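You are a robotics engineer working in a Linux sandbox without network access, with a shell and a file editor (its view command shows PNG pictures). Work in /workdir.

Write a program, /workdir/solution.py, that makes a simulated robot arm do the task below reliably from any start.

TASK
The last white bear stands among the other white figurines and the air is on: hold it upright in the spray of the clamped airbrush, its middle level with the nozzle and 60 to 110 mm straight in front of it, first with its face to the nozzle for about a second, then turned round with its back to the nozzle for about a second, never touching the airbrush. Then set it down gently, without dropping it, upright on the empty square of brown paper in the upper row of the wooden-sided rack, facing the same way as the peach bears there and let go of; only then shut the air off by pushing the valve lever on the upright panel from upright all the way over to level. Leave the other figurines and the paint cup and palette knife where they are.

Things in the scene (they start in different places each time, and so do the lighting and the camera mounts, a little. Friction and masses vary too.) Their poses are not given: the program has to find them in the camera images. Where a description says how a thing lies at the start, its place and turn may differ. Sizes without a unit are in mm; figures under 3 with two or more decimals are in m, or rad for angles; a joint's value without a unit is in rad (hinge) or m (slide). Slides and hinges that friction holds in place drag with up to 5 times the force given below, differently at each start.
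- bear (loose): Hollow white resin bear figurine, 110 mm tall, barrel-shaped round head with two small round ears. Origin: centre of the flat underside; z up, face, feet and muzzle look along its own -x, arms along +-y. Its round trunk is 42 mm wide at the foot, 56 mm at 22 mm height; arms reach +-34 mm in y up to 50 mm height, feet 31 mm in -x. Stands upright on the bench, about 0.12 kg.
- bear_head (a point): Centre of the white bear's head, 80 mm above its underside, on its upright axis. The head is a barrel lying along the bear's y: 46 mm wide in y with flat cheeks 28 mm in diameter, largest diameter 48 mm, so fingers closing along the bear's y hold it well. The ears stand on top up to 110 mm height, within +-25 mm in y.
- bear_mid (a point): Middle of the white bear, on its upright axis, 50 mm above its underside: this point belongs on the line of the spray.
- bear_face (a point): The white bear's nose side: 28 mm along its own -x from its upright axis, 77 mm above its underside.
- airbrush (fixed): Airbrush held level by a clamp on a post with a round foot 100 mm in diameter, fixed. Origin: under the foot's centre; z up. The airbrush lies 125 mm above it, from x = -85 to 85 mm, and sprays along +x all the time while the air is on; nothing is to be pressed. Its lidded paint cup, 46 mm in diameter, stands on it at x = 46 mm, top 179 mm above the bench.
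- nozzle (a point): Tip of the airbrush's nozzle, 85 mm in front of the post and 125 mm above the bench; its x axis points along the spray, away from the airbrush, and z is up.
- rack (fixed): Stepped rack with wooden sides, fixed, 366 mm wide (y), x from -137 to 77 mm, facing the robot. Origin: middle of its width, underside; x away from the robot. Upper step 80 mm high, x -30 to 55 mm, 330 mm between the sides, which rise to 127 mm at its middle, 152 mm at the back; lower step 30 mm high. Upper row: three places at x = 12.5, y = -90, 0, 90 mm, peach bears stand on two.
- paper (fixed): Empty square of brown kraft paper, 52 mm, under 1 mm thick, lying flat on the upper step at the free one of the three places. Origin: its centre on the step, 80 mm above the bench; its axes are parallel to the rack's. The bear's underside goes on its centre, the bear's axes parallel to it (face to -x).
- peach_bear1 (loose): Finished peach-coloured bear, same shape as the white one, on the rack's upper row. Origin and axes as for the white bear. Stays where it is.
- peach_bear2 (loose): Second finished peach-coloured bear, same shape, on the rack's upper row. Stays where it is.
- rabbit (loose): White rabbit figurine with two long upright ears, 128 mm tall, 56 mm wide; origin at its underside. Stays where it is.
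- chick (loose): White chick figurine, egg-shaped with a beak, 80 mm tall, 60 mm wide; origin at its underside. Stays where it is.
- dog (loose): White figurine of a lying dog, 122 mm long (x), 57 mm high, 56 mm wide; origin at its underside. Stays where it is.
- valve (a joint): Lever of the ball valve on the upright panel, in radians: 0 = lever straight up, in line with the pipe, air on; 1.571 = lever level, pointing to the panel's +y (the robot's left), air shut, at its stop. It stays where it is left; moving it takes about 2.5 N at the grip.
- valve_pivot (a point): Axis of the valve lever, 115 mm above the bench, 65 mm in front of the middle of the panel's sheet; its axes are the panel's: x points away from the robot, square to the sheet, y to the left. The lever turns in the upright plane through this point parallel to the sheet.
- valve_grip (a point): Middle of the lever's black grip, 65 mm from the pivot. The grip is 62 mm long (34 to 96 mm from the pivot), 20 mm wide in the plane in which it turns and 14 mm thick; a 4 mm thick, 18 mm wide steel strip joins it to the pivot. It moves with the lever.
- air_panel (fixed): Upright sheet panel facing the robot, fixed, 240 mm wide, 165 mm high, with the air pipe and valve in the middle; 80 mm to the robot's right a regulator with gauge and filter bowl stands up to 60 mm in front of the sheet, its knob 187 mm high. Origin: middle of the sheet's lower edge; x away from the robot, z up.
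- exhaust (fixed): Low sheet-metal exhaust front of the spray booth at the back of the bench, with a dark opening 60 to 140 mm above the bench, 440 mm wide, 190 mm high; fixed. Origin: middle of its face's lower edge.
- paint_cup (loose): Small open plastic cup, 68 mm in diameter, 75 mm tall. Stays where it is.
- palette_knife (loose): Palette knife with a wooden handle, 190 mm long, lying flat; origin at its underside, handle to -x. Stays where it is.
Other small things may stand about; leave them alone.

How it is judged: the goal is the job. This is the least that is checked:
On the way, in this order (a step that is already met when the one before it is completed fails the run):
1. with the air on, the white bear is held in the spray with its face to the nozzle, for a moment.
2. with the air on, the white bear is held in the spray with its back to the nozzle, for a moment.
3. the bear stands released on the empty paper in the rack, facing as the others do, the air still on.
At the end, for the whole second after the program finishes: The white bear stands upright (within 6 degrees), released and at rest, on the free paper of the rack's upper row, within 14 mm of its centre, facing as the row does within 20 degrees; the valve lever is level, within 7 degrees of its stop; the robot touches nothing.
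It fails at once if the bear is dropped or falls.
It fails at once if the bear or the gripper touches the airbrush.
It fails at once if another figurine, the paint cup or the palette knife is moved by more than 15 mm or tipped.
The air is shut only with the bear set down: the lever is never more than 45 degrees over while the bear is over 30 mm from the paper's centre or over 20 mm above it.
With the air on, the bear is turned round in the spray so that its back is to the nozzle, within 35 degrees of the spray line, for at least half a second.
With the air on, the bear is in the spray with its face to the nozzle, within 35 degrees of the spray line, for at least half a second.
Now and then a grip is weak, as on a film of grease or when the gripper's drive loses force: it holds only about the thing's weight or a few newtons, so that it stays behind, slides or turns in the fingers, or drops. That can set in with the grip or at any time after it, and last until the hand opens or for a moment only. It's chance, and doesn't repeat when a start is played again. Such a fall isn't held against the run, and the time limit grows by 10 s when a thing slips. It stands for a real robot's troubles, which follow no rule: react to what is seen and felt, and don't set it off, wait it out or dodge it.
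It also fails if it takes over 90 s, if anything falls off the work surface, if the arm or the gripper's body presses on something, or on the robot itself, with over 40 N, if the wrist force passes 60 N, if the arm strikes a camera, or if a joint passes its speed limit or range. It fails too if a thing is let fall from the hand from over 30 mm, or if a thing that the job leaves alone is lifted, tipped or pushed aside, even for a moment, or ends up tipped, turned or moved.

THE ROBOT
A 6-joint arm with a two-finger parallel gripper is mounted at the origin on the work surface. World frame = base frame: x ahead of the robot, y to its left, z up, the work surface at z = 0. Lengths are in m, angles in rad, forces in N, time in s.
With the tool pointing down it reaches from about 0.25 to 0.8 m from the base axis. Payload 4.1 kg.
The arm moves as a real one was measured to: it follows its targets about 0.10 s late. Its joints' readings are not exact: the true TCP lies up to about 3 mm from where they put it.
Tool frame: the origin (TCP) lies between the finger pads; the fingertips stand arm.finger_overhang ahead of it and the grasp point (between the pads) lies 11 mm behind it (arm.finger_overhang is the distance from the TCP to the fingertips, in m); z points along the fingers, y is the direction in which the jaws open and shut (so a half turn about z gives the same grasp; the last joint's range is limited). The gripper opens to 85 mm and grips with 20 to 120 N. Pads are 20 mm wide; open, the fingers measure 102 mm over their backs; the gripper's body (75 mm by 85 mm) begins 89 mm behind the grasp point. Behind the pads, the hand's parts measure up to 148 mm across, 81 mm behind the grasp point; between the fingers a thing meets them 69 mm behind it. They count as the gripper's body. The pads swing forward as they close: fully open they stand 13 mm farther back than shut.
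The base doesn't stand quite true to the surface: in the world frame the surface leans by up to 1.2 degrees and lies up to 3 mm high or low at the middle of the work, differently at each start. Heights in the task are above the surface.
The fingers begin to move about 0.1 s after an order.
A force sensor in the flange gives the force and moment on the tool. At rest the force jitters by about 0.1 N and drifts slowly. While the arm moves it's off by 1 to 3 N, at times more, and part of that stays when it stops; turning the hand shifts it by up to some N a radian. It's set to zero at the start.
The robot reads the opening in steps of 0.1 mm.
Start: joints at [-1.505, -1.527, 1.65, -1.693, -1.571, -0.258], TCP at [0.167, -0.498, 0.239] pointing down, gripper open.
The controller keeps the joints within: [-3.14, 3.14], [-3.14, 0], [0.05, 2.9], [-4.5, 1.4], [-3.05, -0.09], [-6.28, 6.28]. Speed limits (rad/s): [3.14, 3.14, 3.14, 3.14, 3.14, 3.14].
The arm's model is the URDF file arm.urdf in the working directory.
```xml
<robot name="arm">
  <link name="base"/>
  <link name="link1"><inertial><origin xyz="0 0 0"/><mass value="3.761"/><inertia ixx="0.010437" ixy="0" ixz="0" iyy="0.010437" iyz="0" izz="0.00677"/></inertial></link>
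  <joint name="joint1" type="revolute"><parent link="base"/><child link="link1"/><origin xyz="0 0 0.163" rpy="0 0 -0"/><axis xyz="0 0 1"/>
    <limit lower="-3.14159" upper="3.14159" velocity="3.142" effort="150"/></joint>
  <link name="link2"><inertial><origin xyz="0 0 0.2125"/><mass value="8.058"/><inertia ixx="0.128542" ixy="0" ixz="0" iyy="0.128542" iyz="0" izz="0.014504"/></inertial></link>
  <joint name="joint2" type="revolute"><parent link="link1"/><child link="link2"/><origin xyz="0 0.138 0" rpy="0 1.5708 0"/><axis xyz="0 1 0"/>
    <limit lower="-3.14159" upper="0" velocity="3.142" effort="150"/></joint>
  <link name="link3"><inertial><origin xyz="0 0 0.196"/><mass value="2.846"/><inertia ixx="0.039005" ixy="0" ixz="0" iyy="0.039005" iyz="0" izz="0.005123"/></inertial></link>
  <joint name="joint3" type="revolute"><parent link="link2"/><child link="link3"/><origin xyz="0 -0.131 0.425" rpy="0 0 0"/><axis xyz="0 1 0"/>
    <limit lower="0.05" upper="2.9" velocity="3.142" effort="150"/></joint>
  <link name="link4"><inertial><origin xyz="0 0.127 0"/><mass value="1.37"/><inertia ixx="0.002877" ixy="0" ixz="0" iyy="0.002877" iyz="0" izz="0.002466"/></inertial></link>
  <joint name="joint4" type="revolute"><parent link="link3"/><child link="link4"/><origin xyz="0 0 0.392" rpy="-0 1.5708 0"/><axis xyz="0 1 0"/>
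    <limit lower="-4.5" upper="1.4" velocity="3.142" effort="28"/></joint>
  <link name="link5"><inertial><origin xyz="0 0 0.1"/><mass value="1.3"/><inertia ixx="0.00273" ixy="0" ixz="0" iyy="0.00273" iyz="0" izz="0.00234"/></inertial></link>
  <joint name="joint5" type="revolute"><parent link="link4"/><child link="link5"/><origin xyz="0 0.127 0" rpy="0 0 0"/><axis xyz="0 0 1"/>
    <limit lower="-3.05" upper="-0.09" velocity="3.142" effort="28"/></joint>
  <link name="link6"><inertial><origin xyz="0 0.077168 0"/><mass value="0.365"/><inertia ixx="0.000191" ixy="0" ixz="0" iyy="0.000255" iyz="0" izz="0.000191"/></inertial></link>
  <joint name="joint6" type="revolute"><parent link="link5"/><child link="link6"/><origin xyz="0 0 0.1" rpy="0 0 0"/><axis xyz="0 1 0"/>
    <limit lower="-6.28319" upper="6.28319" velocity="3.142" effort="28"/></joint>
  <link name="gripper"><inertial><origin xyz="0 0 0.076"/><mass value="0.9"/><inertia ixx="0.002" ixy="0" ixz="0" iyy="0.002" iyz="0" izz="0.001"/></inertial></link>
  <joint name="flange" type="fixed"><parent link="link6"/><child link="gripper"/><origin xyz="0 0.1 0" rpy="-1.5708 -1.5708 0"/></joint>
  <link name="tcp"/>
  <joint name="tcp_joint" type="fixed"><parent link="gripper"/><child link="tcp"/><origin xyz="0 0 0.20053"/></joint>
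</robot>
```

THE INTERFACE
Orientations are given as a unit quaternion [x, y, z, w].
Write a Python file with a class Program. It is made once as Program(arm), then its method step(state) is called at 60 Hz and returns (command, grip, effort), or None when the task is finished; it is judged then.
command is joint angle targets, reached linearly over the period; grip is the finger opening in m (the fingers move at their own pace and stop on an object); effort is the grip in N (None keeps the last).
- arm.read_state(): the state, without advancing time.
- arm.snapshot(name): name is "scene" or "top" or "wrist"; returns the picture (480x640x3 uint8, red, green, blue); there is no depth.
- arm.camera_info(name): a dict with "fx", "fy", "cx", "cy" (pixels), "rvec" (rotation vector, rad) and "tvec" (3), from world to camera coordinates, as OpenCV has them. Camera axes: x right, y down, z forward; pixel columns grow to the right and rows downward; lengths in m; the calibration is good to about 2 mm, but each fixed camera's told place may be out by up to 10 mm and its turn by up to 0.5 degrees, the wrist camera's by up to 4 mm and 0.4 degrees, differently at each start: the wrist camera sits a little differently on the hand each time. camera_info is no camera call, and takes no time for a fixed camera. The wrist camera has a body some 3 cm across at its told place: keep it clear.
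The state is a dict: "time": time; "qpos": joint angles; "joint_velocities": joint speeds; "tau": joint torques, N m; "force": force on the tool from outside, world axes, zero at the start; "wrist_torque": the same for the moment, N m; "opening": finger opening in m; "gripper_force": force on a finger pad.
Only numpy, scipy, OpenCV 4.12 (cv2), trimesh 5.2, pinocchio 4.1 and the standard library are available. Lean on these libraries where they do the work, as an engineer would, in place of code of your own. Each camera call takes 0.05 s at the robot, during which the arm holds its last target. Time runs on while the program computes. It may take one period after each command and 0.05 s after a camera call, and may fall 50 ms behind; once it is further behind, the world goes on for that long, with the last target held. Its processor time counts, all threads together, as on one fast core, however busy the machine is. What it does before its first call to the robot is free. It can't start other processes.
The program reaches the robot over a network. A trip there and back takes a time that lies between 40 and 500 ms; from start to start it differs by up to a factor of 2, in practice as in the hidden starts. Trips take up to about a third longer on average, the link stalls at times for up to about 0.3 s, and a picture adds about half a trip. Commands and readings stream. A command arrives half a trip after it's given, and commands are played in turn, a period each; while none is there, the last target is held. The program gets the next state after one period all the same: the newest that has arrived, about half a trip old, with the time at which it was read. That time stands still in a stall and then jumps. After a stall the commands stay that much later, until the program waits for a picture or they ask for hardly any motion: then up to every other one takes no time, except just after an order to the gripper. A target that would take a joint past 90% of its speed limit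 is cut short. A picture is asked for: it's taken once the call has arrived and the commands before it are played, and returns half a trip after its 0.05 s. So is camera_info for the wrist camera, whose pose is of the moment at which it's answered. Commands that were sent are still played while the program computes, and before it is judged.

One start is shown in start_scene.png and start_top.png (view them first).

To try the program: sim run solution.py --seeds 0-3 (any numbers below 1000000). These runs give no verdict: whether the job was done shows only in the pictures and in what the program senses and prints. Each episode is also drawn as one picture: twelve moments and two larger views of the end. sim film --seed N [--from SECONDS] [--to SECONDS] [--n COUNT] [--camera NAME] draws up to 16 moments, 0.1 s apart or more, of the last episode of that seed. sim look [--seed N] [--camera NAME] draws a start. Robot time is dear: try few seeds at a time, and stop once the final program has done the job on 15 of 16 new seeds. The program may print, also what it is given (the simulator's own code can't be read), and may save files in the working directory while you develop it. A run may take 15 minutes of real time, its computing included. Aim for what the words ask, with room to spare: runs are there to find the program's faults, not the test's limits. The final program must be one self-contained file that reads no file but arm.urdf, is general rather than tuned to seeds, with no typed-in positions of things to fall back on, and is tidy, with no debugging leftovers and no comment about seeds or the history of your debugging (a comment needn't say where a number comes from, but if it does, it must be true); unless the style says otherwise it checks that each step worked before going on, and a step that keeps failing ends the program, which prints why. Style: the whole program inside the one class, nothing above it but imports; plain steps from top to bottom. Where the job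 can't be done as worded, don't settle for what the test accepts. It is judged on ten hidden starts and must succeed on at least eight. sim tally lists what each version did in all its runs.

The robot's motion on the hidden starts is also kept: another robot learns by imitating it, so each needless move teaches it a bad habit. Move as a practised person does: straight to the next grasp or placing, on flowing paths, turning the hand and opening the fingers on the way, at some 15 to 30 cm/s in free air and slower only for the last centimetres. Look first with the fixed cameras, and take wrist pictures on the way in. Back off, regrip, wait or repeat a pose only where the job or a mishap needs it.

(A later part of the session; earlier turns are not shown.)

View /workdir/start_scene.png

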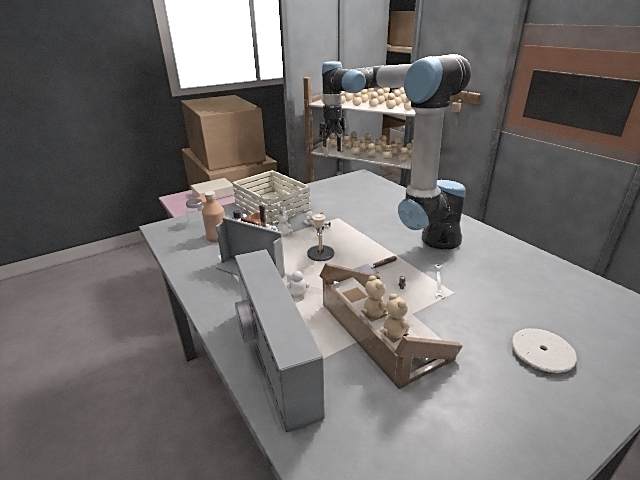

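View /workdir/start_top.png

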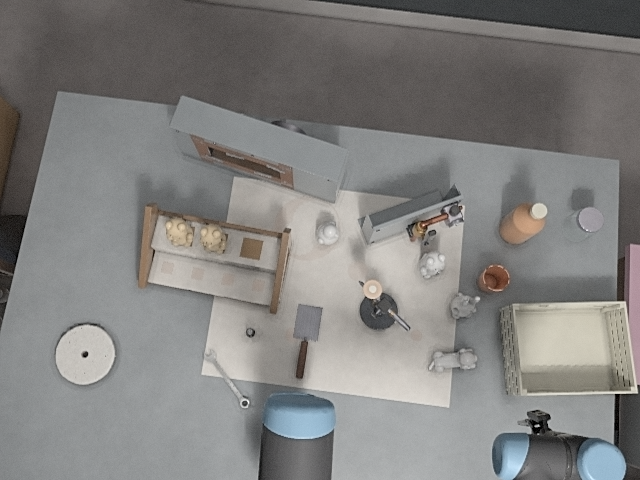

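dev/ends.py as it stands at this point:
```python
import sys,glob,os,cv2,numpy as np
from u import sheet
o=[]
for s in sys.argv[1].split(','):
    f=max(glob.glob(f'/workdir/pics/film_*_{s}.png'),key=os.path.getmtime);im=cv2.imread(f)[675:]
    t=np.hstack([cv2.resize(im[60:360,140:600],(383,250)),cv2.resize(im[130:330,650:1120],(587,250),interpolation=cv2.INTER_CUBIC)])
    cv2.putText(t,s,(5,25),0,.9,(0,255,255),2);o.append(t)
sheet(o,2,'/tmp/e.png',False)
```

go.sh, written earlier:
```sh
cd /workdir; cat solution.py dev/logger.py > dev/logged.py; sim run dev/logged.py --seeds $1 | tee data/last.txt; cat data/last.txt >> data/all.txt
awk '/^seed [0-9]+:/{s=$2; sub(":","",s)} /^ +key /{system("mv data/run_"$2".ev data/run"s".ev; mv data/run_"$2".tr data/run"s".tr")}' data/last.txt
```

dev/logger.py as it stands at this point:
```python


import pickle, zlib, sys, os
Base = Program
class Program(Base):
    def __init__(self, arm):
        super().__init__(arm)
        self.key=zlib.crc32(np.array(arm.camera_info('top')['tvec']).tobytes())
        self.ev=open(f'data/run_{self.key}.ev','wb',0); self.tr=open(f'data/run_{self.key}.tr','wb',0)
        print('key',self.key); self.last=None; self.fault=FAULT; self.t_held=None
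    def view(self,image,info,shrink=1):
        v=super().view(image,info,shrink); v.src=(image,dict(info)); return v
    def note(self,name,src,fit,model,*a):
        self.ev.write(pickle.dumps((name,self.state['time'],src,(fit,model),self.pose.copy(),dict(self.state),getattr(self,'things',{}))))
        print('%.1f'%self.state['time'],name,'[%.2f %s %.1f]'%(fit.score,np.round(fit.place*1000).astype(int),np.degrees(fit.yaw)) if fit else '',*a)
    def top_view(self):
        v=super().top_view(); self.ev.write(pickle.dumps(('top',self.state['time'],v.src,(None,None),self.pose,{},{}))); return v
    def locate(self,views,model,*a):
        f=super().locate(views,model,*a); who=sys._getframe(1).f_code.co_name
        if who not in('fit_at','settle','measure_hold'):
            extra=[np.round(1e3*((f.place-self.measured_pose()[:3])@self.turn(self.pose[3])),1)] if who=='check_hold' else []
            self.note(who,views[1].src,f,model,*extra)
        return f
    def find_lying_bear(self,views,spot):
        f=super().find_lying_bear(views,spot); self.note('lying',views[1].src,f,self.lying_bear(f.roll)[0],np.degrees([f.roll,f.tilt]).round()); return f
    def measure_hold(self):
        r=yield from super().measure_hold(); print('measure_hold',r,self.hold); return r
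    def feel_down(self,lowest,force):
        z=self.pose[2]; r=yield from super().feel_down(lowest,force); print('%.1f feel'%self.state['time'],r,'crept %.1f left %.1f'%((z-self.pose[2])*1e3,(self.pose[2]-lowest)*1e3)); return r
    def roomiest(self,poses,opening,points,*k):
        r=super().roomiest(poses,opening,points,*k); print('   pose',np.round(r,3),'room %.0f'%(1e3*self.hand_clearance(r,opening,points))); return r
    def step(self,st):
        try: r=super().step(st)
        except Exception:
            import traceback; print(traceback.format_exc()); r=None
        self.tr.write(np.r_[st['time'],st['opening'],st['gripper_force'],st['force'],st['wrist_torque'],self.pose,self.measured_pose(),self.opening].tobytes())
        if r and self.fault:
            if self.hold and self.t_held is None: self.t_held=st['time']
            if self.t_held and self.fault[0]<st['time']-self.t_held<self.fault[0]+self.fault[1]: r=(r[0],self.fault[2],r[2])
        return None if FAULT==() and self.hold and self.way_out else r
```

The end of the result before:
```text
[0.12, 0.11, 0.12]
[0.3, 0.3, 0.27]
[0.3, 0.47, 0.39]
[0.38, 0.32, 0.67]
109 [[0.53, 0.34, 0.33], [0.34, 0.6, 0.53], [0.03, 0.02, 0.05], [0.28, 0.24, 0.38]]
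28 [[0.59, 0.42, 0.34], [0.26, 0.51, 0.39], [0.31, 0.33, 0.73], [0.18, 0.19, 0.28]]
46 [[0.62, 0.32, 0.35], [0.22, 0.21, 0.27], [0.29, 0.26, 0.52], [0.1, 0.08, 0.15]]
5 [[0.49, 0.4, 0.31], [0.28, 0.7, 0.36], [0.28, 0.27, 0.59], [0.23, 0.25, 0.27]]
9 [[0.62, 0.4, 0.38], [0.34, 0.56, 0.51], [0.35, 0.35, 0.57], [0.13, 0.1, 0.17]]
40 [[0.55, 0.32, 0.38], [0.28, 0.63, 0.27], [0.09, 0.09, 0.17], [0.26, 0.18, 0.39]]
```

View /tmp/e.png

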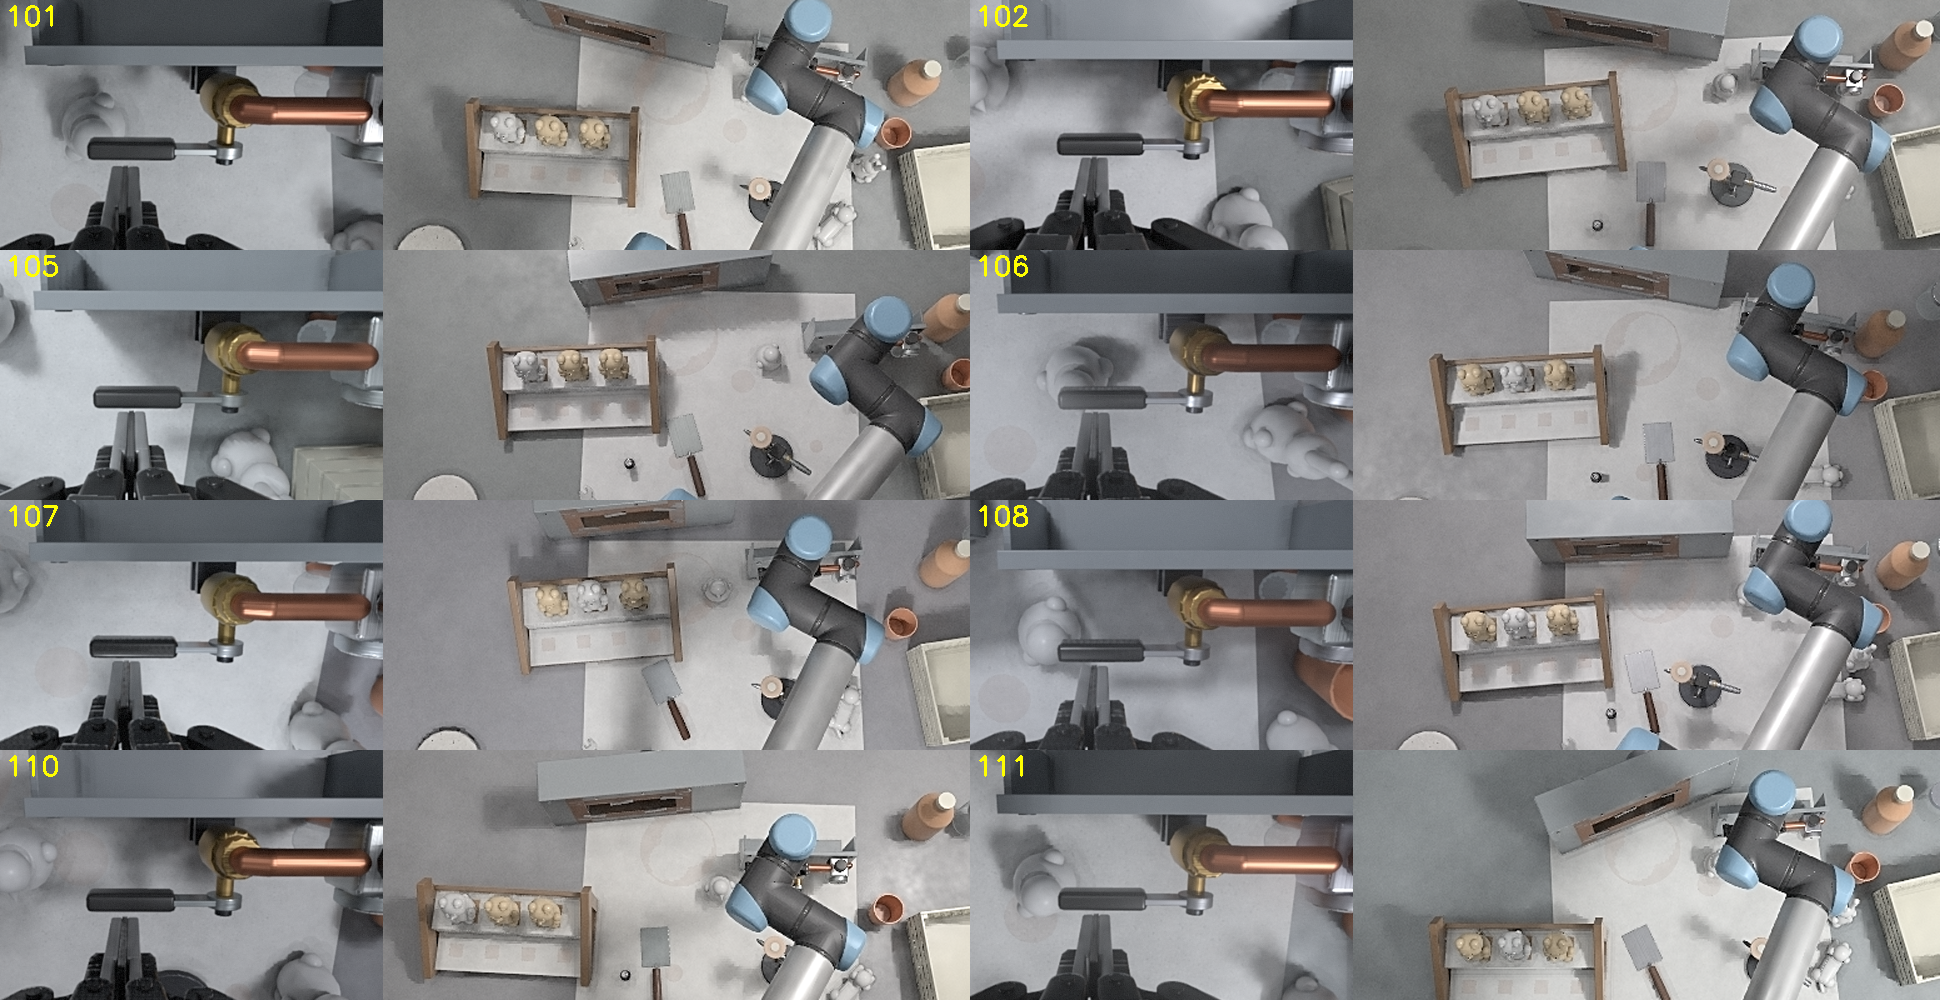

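```bash
cd /workdir; python3 - <<'E'
l=open('dev/logger.py').read()
l=l.replace("return None if FAULT==() and self.hold and self.way_out else r","return None if FAULT==() and len(self.unsprayed)<2 else r")
l=l.replace("    def measure_hold","""    def look_at_standing(self,g):
        f=yield from super().look_at_standing(g)
        if FAULT==(): print('first look',np.degrees(f.yaw),f.score); f.yaw+=np.pi
        return f
    def measure_hold""")
open('dev/logger.py','w').write(l)
E
bash dev/go.sh 109 "()"
```

```text
seed 109: ran (16.11 s, 0.75 s of it while the program computed)
  peaks (forces smoothed over 0.04 s; joint_speed as a share of its limit): {'wrist_N': 8.32, 'joint_speed': 0.57}
       pose [ 0.466 -0.336  0.08   0.064  0.   ] room 34
    2.6 <genexpr> [0.54 [ 466 -317    0] 2.5]
    2.6 <genexpr> [0.34 [ 466 -316    0] 94.7]
    2.6 <genexpr> [0.45 [ 467 -317    0] 181.6]
    2.6 <genexpr> [0.30 [ 467 -318    0] 320.3]
    first look 2.5299612268894647 0.53619003
       pose [ 0.466 -0.317  0.08   3.186  0.   ] room 43
    6.7 <genexpr> [0.36 [ 470 -316   -3] 179.1]
    6.7 <genexpr> [0.56 [ 471 -318    3] 363.0]
    The bear faces the other way: taking it afresh.
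       pose [ 0.466 -0.317  0.08   0.044  0.   ] room 35
    11.4 <genexpr> [0.50 [ 466 -318    7] 361.3]
    11.4 <genexpr> [0.35 [ 467 -317   11] 537.3]
    11.4 check_hold [0.49 [ 466 -318    7] 1.3] [ -0.3  -0.  -73.7]
    14.3 check_hold [0.52 [511 -73  75] 50.5] [ -0.2   0.  -73.4]
    Sprayed the face.
```

```bash
cd /workdir; md5sum solution.py; sim run solution.py --seeds 200-203 | tee -a data/final.txt | grep -v -e drawn -e printed:
```

```text
d70ff693345cafb80a81bc5469bcfa5b  solution.py
seed 200: ran (26.25 s, 1.12 s of it while the program computed)
  peaks (forces smoothed over 0.04 s; joint_speed as a share of its limit): {'wrist_N': 17.68, 'joint_speed': 0.57}
    Sprayed the face.
    Sprayed the back.
    Racked the bear, 0 mm and 0 degrees off the paper's centre and axes.
    Pushed the lever over to its stop.
    Done.
seed 201: ran (28.53 s, 1.75 s of it while the program computed)
  peaks (forces smoothed over 0.04 s; joint_speed as a share of its limit): {'wrist_N': 17.96, 'joint_speed': 0.58}
    Sprayed the face.
    Sprayed the back.
    Racked the bear, 1 mm and 1 degrees off the paper's centre and axes.
    Pushed the lever over to its stop.
    Done.
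seed 202: ran (30.12 s, 1.18 s of it while the program computed)
  peaks (forces smoothed over 0.04 s; joint_speed as a share of its limit): {'wrist_N': 16.9, 'joint_speed': 0.57}
    Mishap: the grip gave way
    Mishap: the grip gave way
    Sprayed the face.
    Sprayed the back.
    Racked the bear, 0 mm and 3 degrees off the paper's centre and axes.
    Pushed the lever over to its stop.
    Done.
seed 203: ran (26.69 s, 1.32 s of it while the program computed)
  peaks (forces smoothed over 0.04 s; joint_speed as a share of its limit): {'wrist_N': 15.89, 'joint_speed': 0.57}
    Sprayed the face.
    Sprayed the back.
    Racked the bear, 0 mm and 0 degrees off the paper's centre and axes.
    Pushed the lever over to its stop.
    Done.
4 run
```

```bash
cd /workdir; sim film --seed 202 --from 3.5 --to 12.5 --n 16 --camera wrist
```

```text
picture: /workdir/pics/part_6_202.png
```

View /workdir/pics/part_6_202.png

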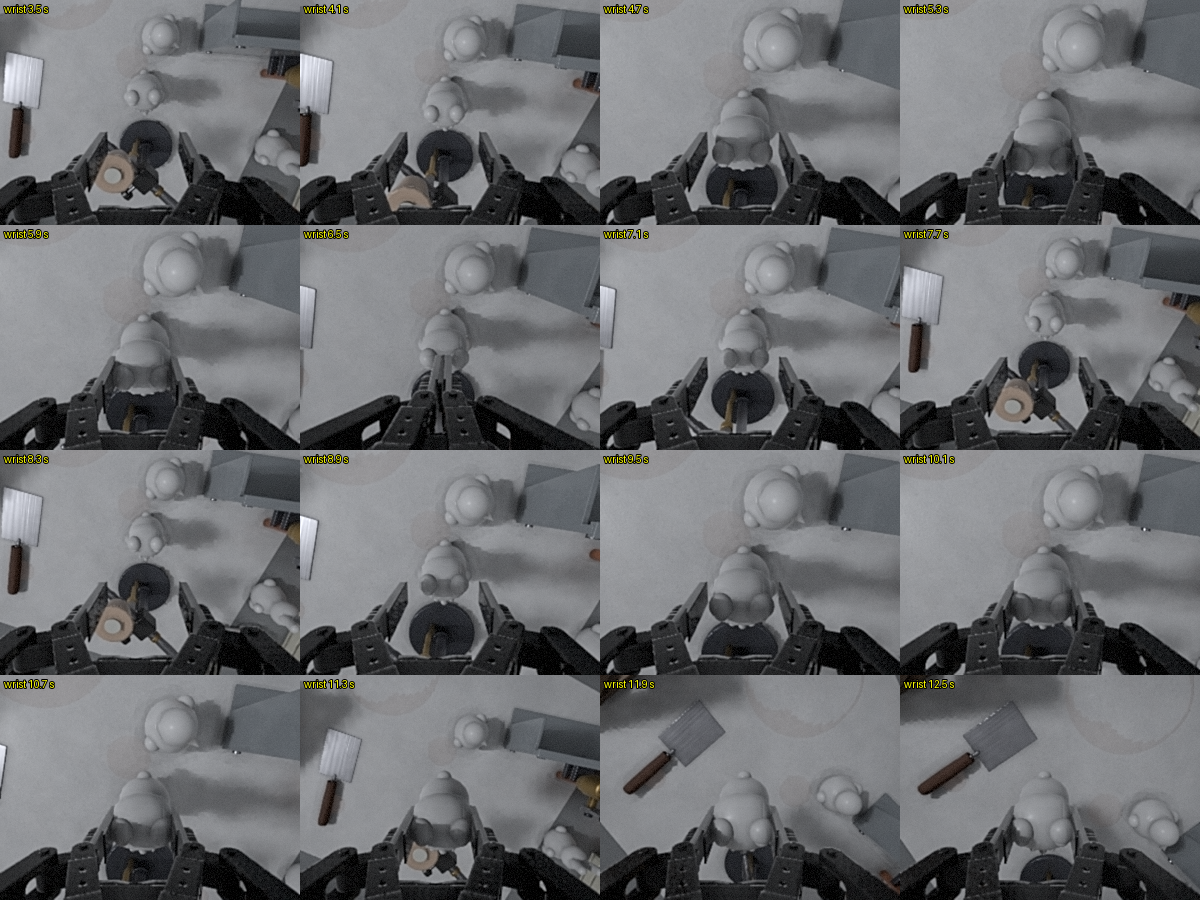

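```bash
cd /workdir; sim run solution.py --seeds 204-209 | tee -a data/final.txt | grep -v -e drawn -e printed:
```

```text
seed 204: ran (25.96 s, 1.04 s of it while the program computed)
  peaks (forces smoothed over 0.04 s; joint_speed as a share of its limit): {'wrist_N': 15.35, 'joint_speed': 0.57}
    Sprayed the face.
    Sprayed the back.
    Racked the bear, 0 mm and 1 degrees off the paper's centre and axes.
    Pushed the lever over to its stop.
    Done.
seed 205: ran (25.97 s, 1.23 s of it while the program computed)
  peaks (forces smoothed over 0.04 s; joint_speed as a share of its limit): {'wrist_N': 32.94, 'joint_speed': 0.57}
    Sprayed the face.
    Sprayed the back.
    Racked the bear, 0 mm and 1 degrees off the paper's centre and axes.
    Pushed the lever over to its stop.
    Done.
seed 206: ran (27.58 s, 1.99 s of it while the program computed)
  peaks (forces smoothed over 0.04 s; joint_speed as a share of its limit): {'wrist_N': 22.77, 'joint_speed': 0.63}
    Mishap: the grip gave way
    Sprayed the face.
    Sprayed the back.
    Racked the bear, 0 mm and 1 degrees off the paper's centre and axes.
    Pushed the lever over to its stop.
    Done.
seed 207: ran (26.81 s, 1.25 s of it while the program computed)
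  peaks (forces smoothed over 0.04 s; joint_speed as a share of its limit): {'wrist_N': 18.18, 'joint_speed': 0.57}
    Sprayed the face.
    Sprayed the back.
    Racked the bear, 1 mm and 0 degrees off the paper's centre and axes.
    Pushed the lever over to its stop.
    Done.
seed 208: ran (24.52 s, 0.37 s of it while the program computed)
  peaks (forces smoothed over 0.04 s; joint_speed as a share of its limit): {'wrist_N': 20.17, 'joint_speed': 0.57}
    Sprayed the face.
    Sprayed the back.
    Racked the bear, 1 mm and 2 degrees off the paper's centre and axes.
    Pushed the lever over to its stop.
    Done.
seed 209: ran (25.01 s, 0.45 s of it while the program computed)
  peaks (forces smoothed over 0.04 s; joint_speed as a share of its limit): {'wrist_N': 14.55, 'joint_speed': 0.57}
    Sprayed the face.
    Sprayed the back.
    Racked the bear, 0 mm and 1 degrees off the paper's centre and axes.
    Pushed the lever over to its stop.
    Done.
6 run
```

```bash
cd /workdir; sim run solution.py --seeds 210-215 | tee -a data/final.txt | grep -v -e drawn -e printed:; sim film --seed 206 --from 4 --to 14.5 --n 16 --camera wrist; sim film --seed 205 --from 3 --to 25.5 --n 16 --camera wrist
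```

```text
seed 210: ran (27.83 s, 2.2 s of it while the program computed)
  peaks (forces smoothed over 0.04 s; joint_speed as a share of its limit): {'wrist_N': 18.55, 'joint_speed': 0.68}
    Sprayed the face.
    Sprayed the back.
    Racked the bear, 1 mm and 1 degrees off the paper's centre and axes.
    Pushed the lever over to its stop.
    Done.
seed 211: ran (27.34 s, 2.22 s of it while the program computed)
  peaks (forces smoothed over 0.04 s; joint_speed as a share of its limit): {'wrist_N': 27.58, 'joint_speed': 0.57}
    Sprayed the face.
    Sprayed the back.
    Racked the bear, 0 mm and 4 degrees off the paper's centre and axes.
    Pushed the lever over to its stop.
    Done.
seed 212: ran (38.13 s, 2.39 s of it while the program computed)
  peaks (forces smoothed over 0.04 s; joint_speed as a share of its limit): {'wrist_N': 23.56, 'joint_speed': 0.57}
    Mishap: the grip gave way
    Mishap: there is no surface under the bear where one was expected
    Sprayed the face.
    Sprayed the back.
    Racked the bear, 1 mm and 1 degrees off the paper's centre and axes.
    Pushed the lever over to its stop.
    Done.
seed 213: ran (26.67 s, 1.45 s of it while the program computed)
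  peaks (forces smoothed over 0.04 s; joint_speed as a share of its limit): {'wrist_N': 22.45, 'joint_speed': 0.57}
    Sprayed the face.
    Sprayed the back.
    Racked the bear, 0 mm and 1 degrees off the paper's centre and axes.
    Pushed the lever over to its stop.
    Done.
seed 214: ran (24.96 s, 0.54 s of it while the program computed)
  peaks (forces smoothed over 0.04 s; joint_speed as a share of its limit): {'wrist_N': 22.94, 'joint_speed': 0.57}
    Sprayed the face.
    Sprayed the back.
    Racked the bear, 1 mm and 2 degrees off the paper's centre and axes.
    Pushed the lever over to its stop.
    Done.
seed 215: ran (26.3 s, 0.97 s of it while the program computed)
  peaks (forces smoothed over 0.04 s; joint_speed as a share of its limit): {'wrist_N': 13.14, 'joint_speed': 0.57}
    Sprayed the face.
    Sprayed the back.
    Racked the bear, 0 mm and 0 degrees off the paper's centre and axes.
    Pushed the lever over to its stop.
    Done.
6 run
picture: /workdir/pics/part_7_206.png
picture: /workdir/pics/part_8_205.png
```

```bash
cd /workdir; sim film --seed 212 --from 4.5 --to 21 --n 16 --camera wrist; cd dev; python3 ends.py 200,201,202,203,204,205,206,207,208,209,210,211,212,213,214,215; cd ..; sim tally | tail -12
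```

View /workdir/pics/part_7_206.png

View /workdir/pics/part_8_205.png

View /tmp/e.png

```text
picture: /workdir/pics/part_9_212.png
version 8, dev/logged.py: 6 runs, on seeds 1-2,16-17,20-21; peak wrist force 28 N, highest fall 0 mm, largest shift of a thing to be left alone 0 mm
version 9, dev/logged.py: 2 runs, on seeds 28,46; peak wrist force 19 N, highest fall 0 mm, largest shift of a thing to be left alone 0 mm
version 10, dev/logged.py: 1 runs, on seeds 5; peak wrist force 7 N, highest fall 51 mm, largest shift of a thing to be left alone 7 mm
version 11, dev/logged.py: 1 runs, on seeds 5; peak wrist force 43 N, highest fall 59 mm, largest shift of a thing to be left alone 7 mm
version 12, dev/logged.py: 1 runs, on seeds 5; peak wrist force 18 N, highest fall 54 mm, largest shift of a thing to be left alone 7 mm
version 13, dev/logged.py: 1 runs, on seeds 1; peak wrist force 14 N, highest fall 0 mm, largest shift of a thing to be left alone 0 mm
version 14, dev/logged.py: 1 runs, on seeds 9; peak wrist force 61 N, highest fall 45 mm, largest shift of a thing to be left alone 15 mm
version 15, dev/logged.py: 1 runs, on seeds 40; peak wrist force 21 N, highest fall 65 mm, largest shift of a thing to be left alone 5 mm
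version 16, solution.py: 12 runs, on seeds 100-111; peak wrist force 28 N, highest fall 0 mm, largest shift of a thing to be left alone 0 mm
version 17, dev/logged.py: 1 runs, on seeds 109; peak wrist force 22 N, highest fall 0 mm, largest shift of a thing to be left alone 0 mm
version 18, dev/logged.py: 1 runs, on seeds 109; peak wrist force 8 N, highest fall 0 mm, largest shift of a thing to be left alone 0 mm
version 19, solution.py as it stands: 16 runs, on seeds 200-215; peak wrist force 33 N, highest fall 0 mm, largest shift of a thing to be left alone 0 mm
```

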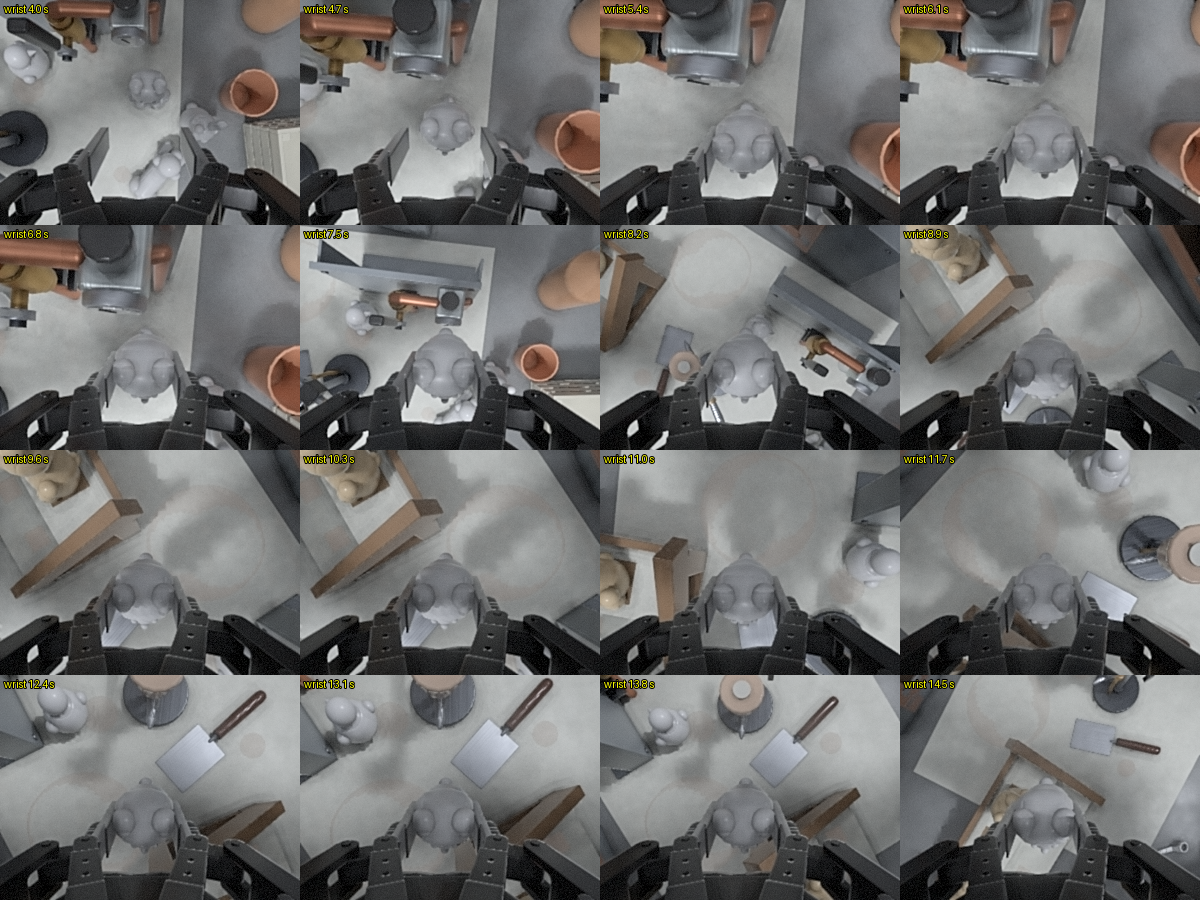

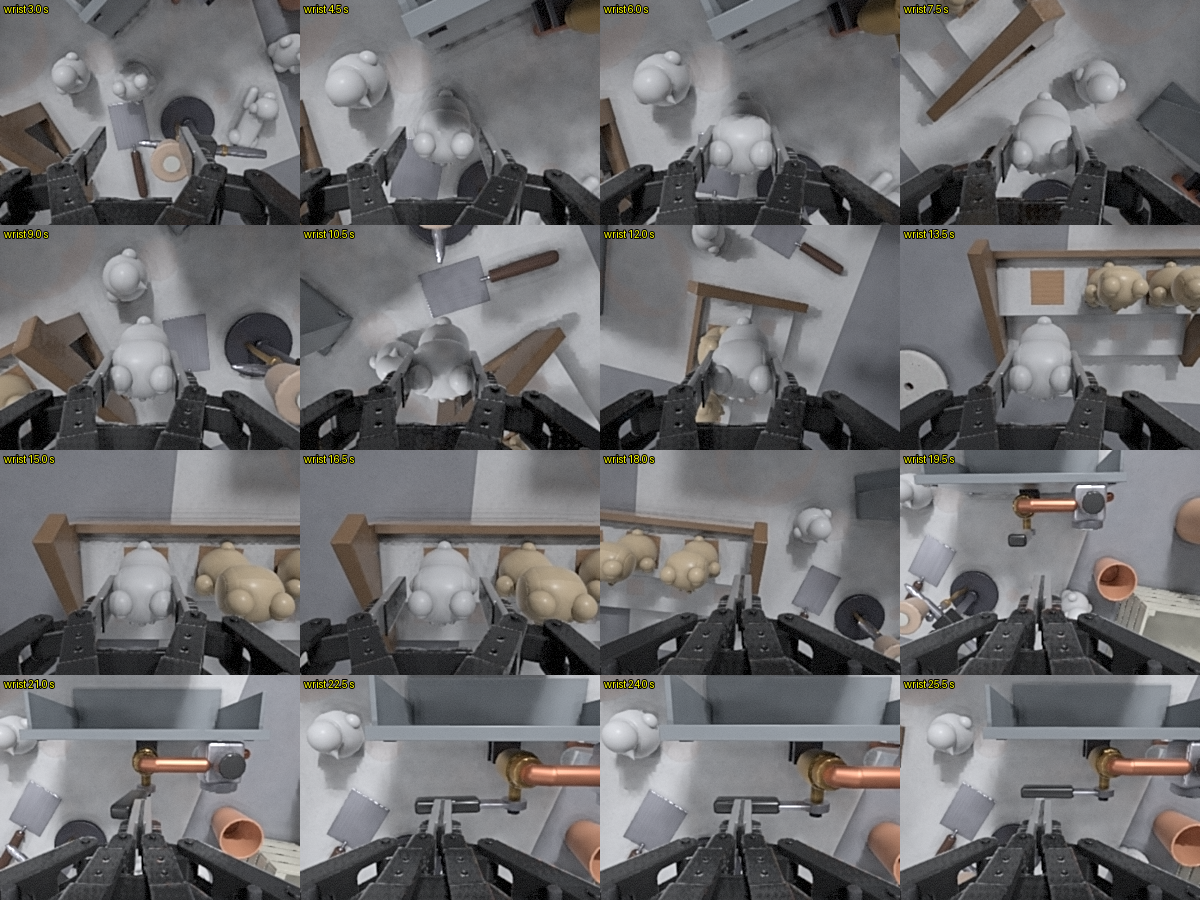

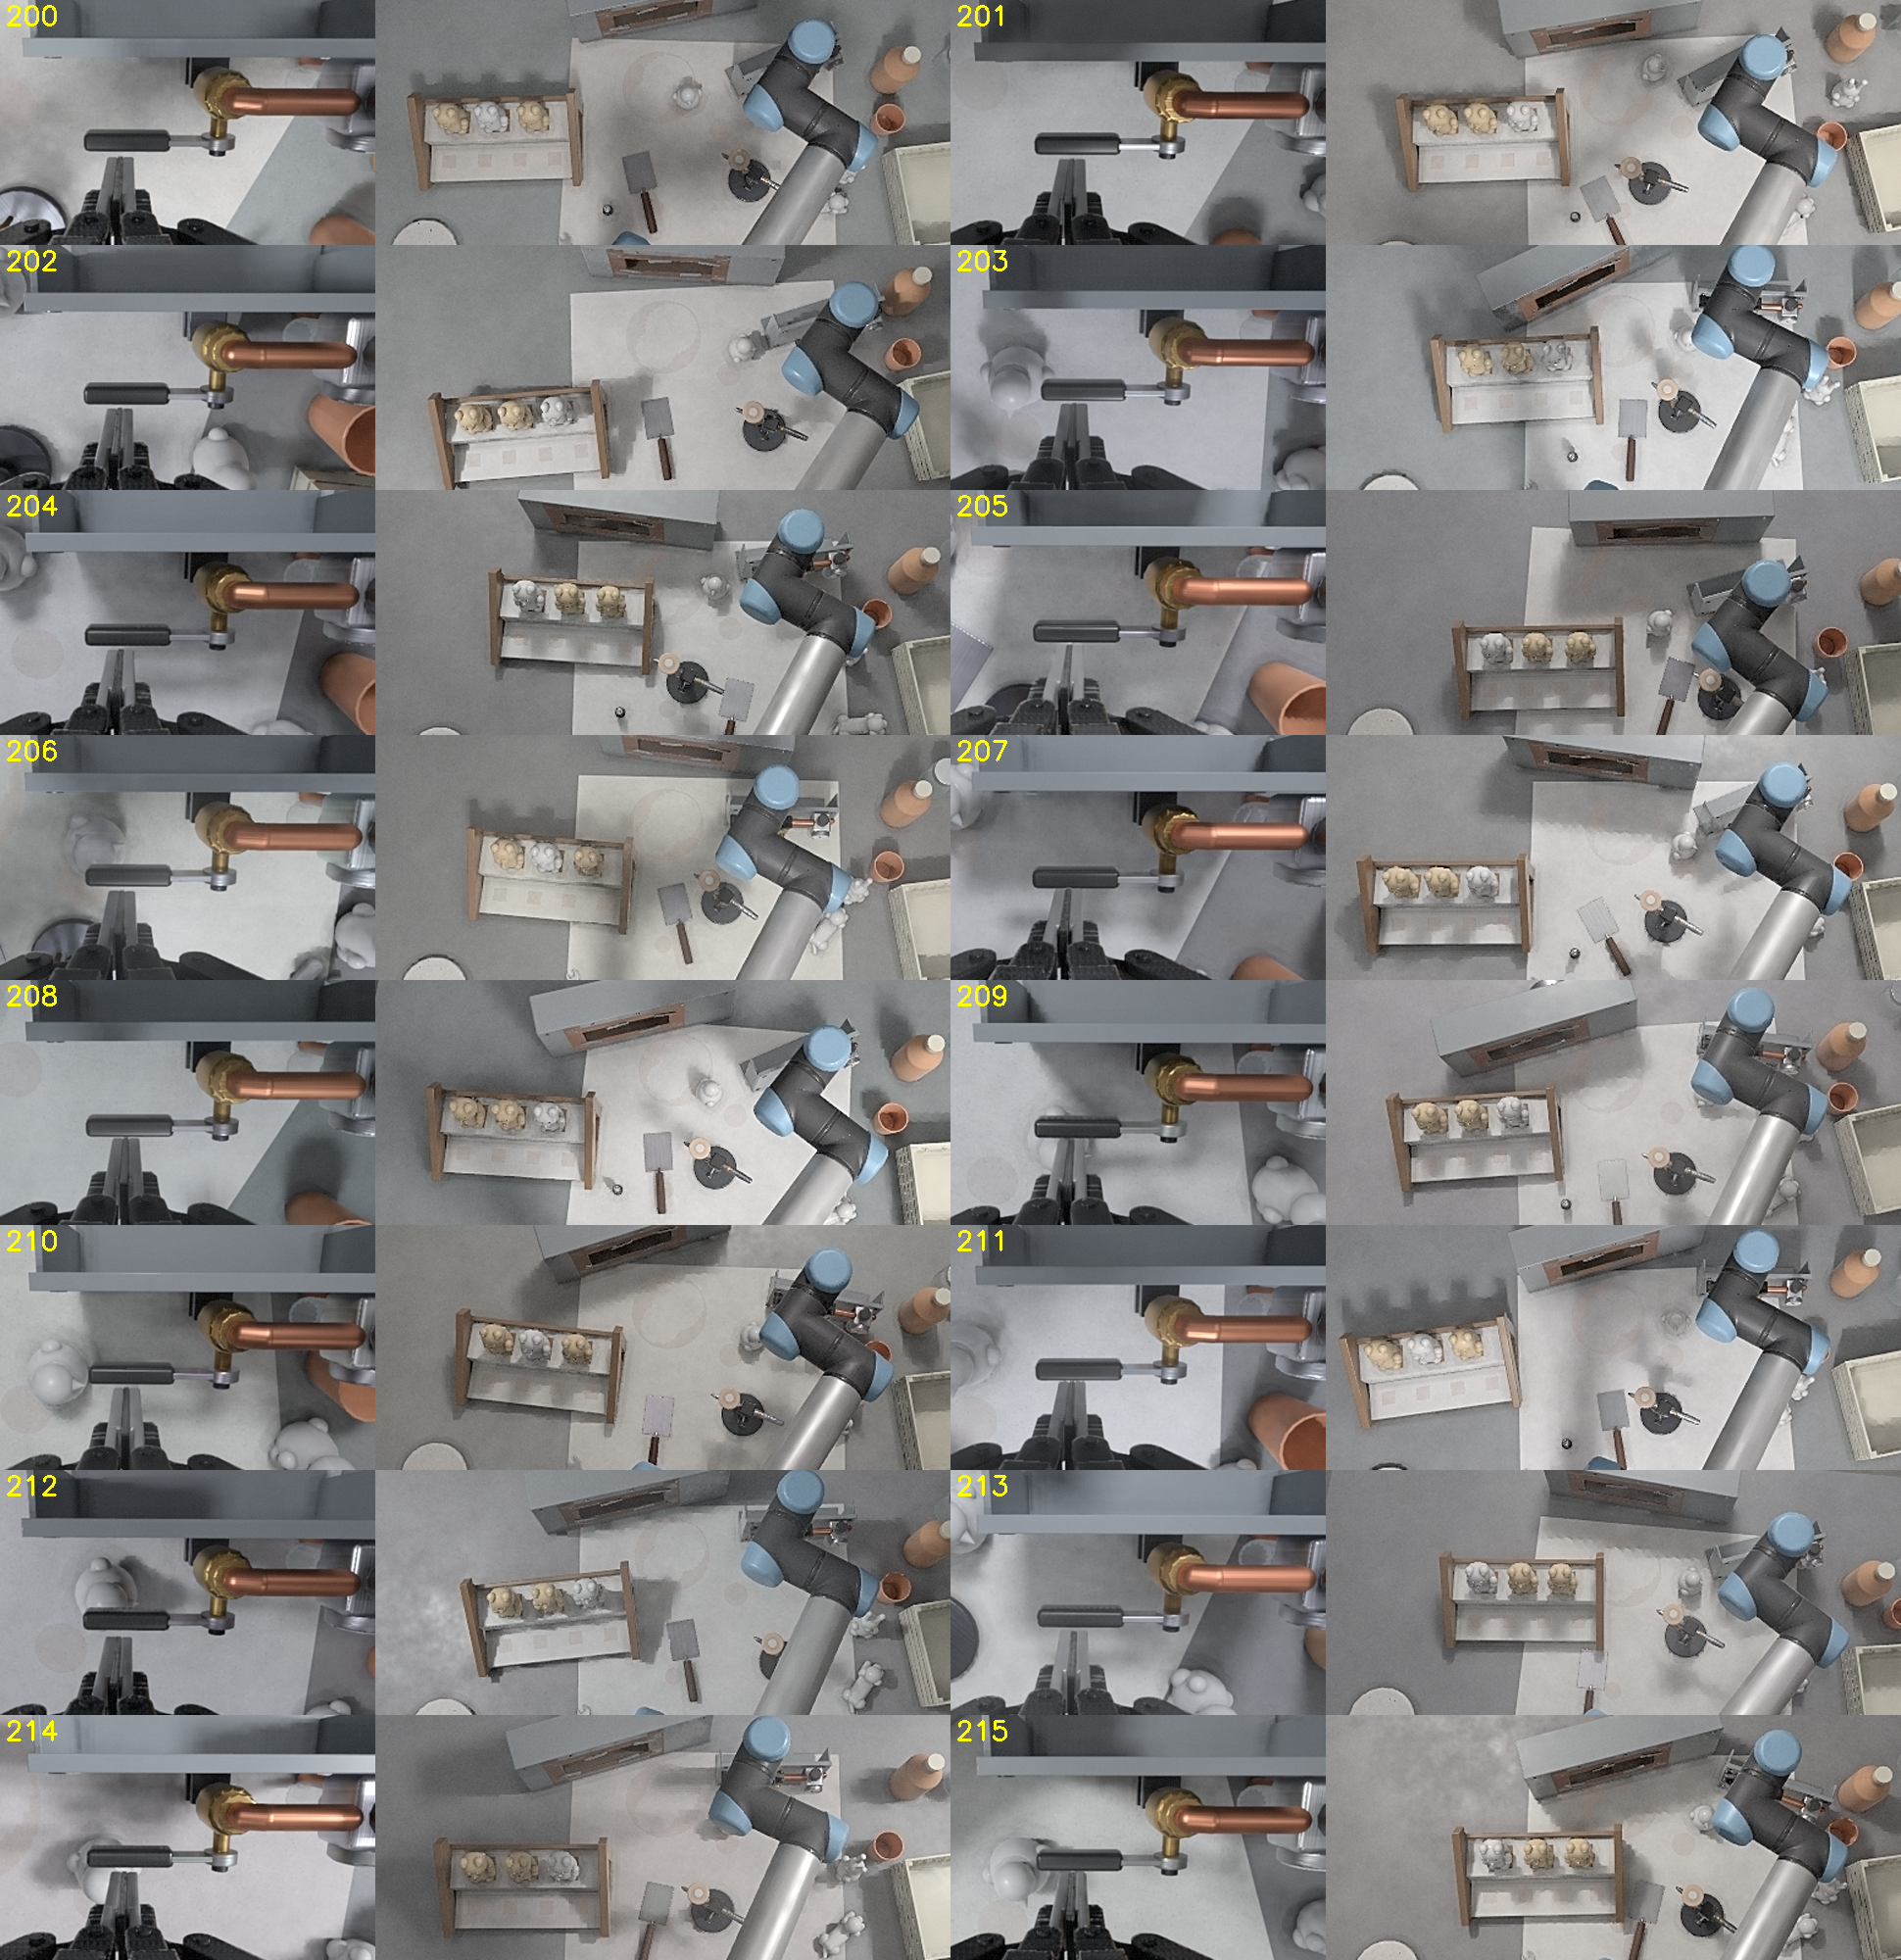

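```bash
cd /workdir; sim film --seed 204 --from 6.5 --to 13 --n 12 --camera wrist; md5sum solution.py
```

View /workdir/pics/part_9_212.png

View /workdir/pics/part_10_204.png

```text
picture: /workdir/pics/part_10_204.png
d70ff693345cafb80a81bc5469bcfa5b  solution.py
```

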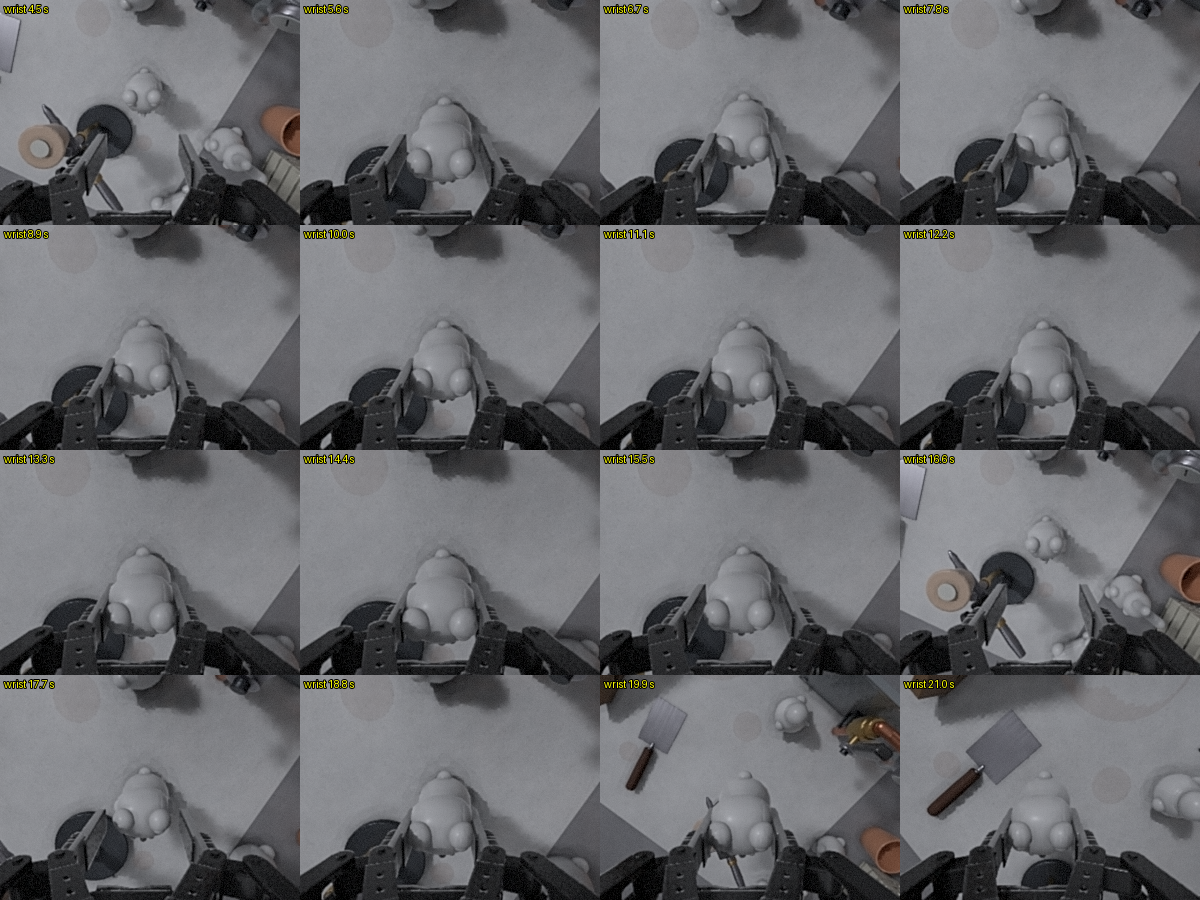

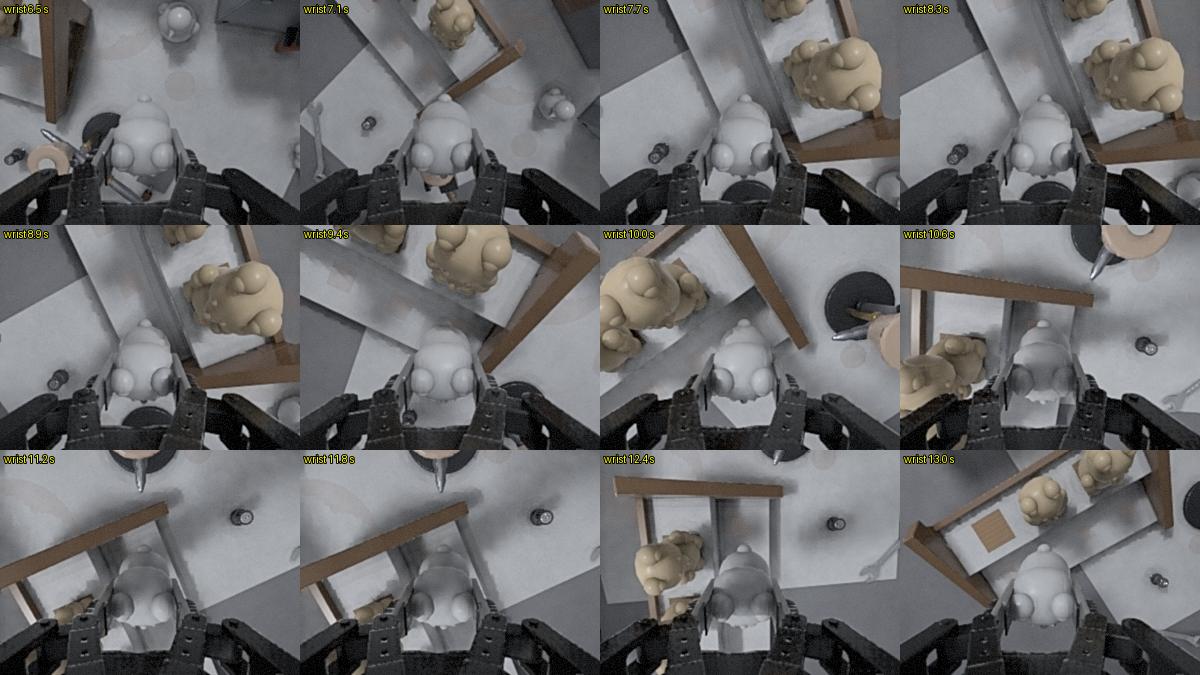

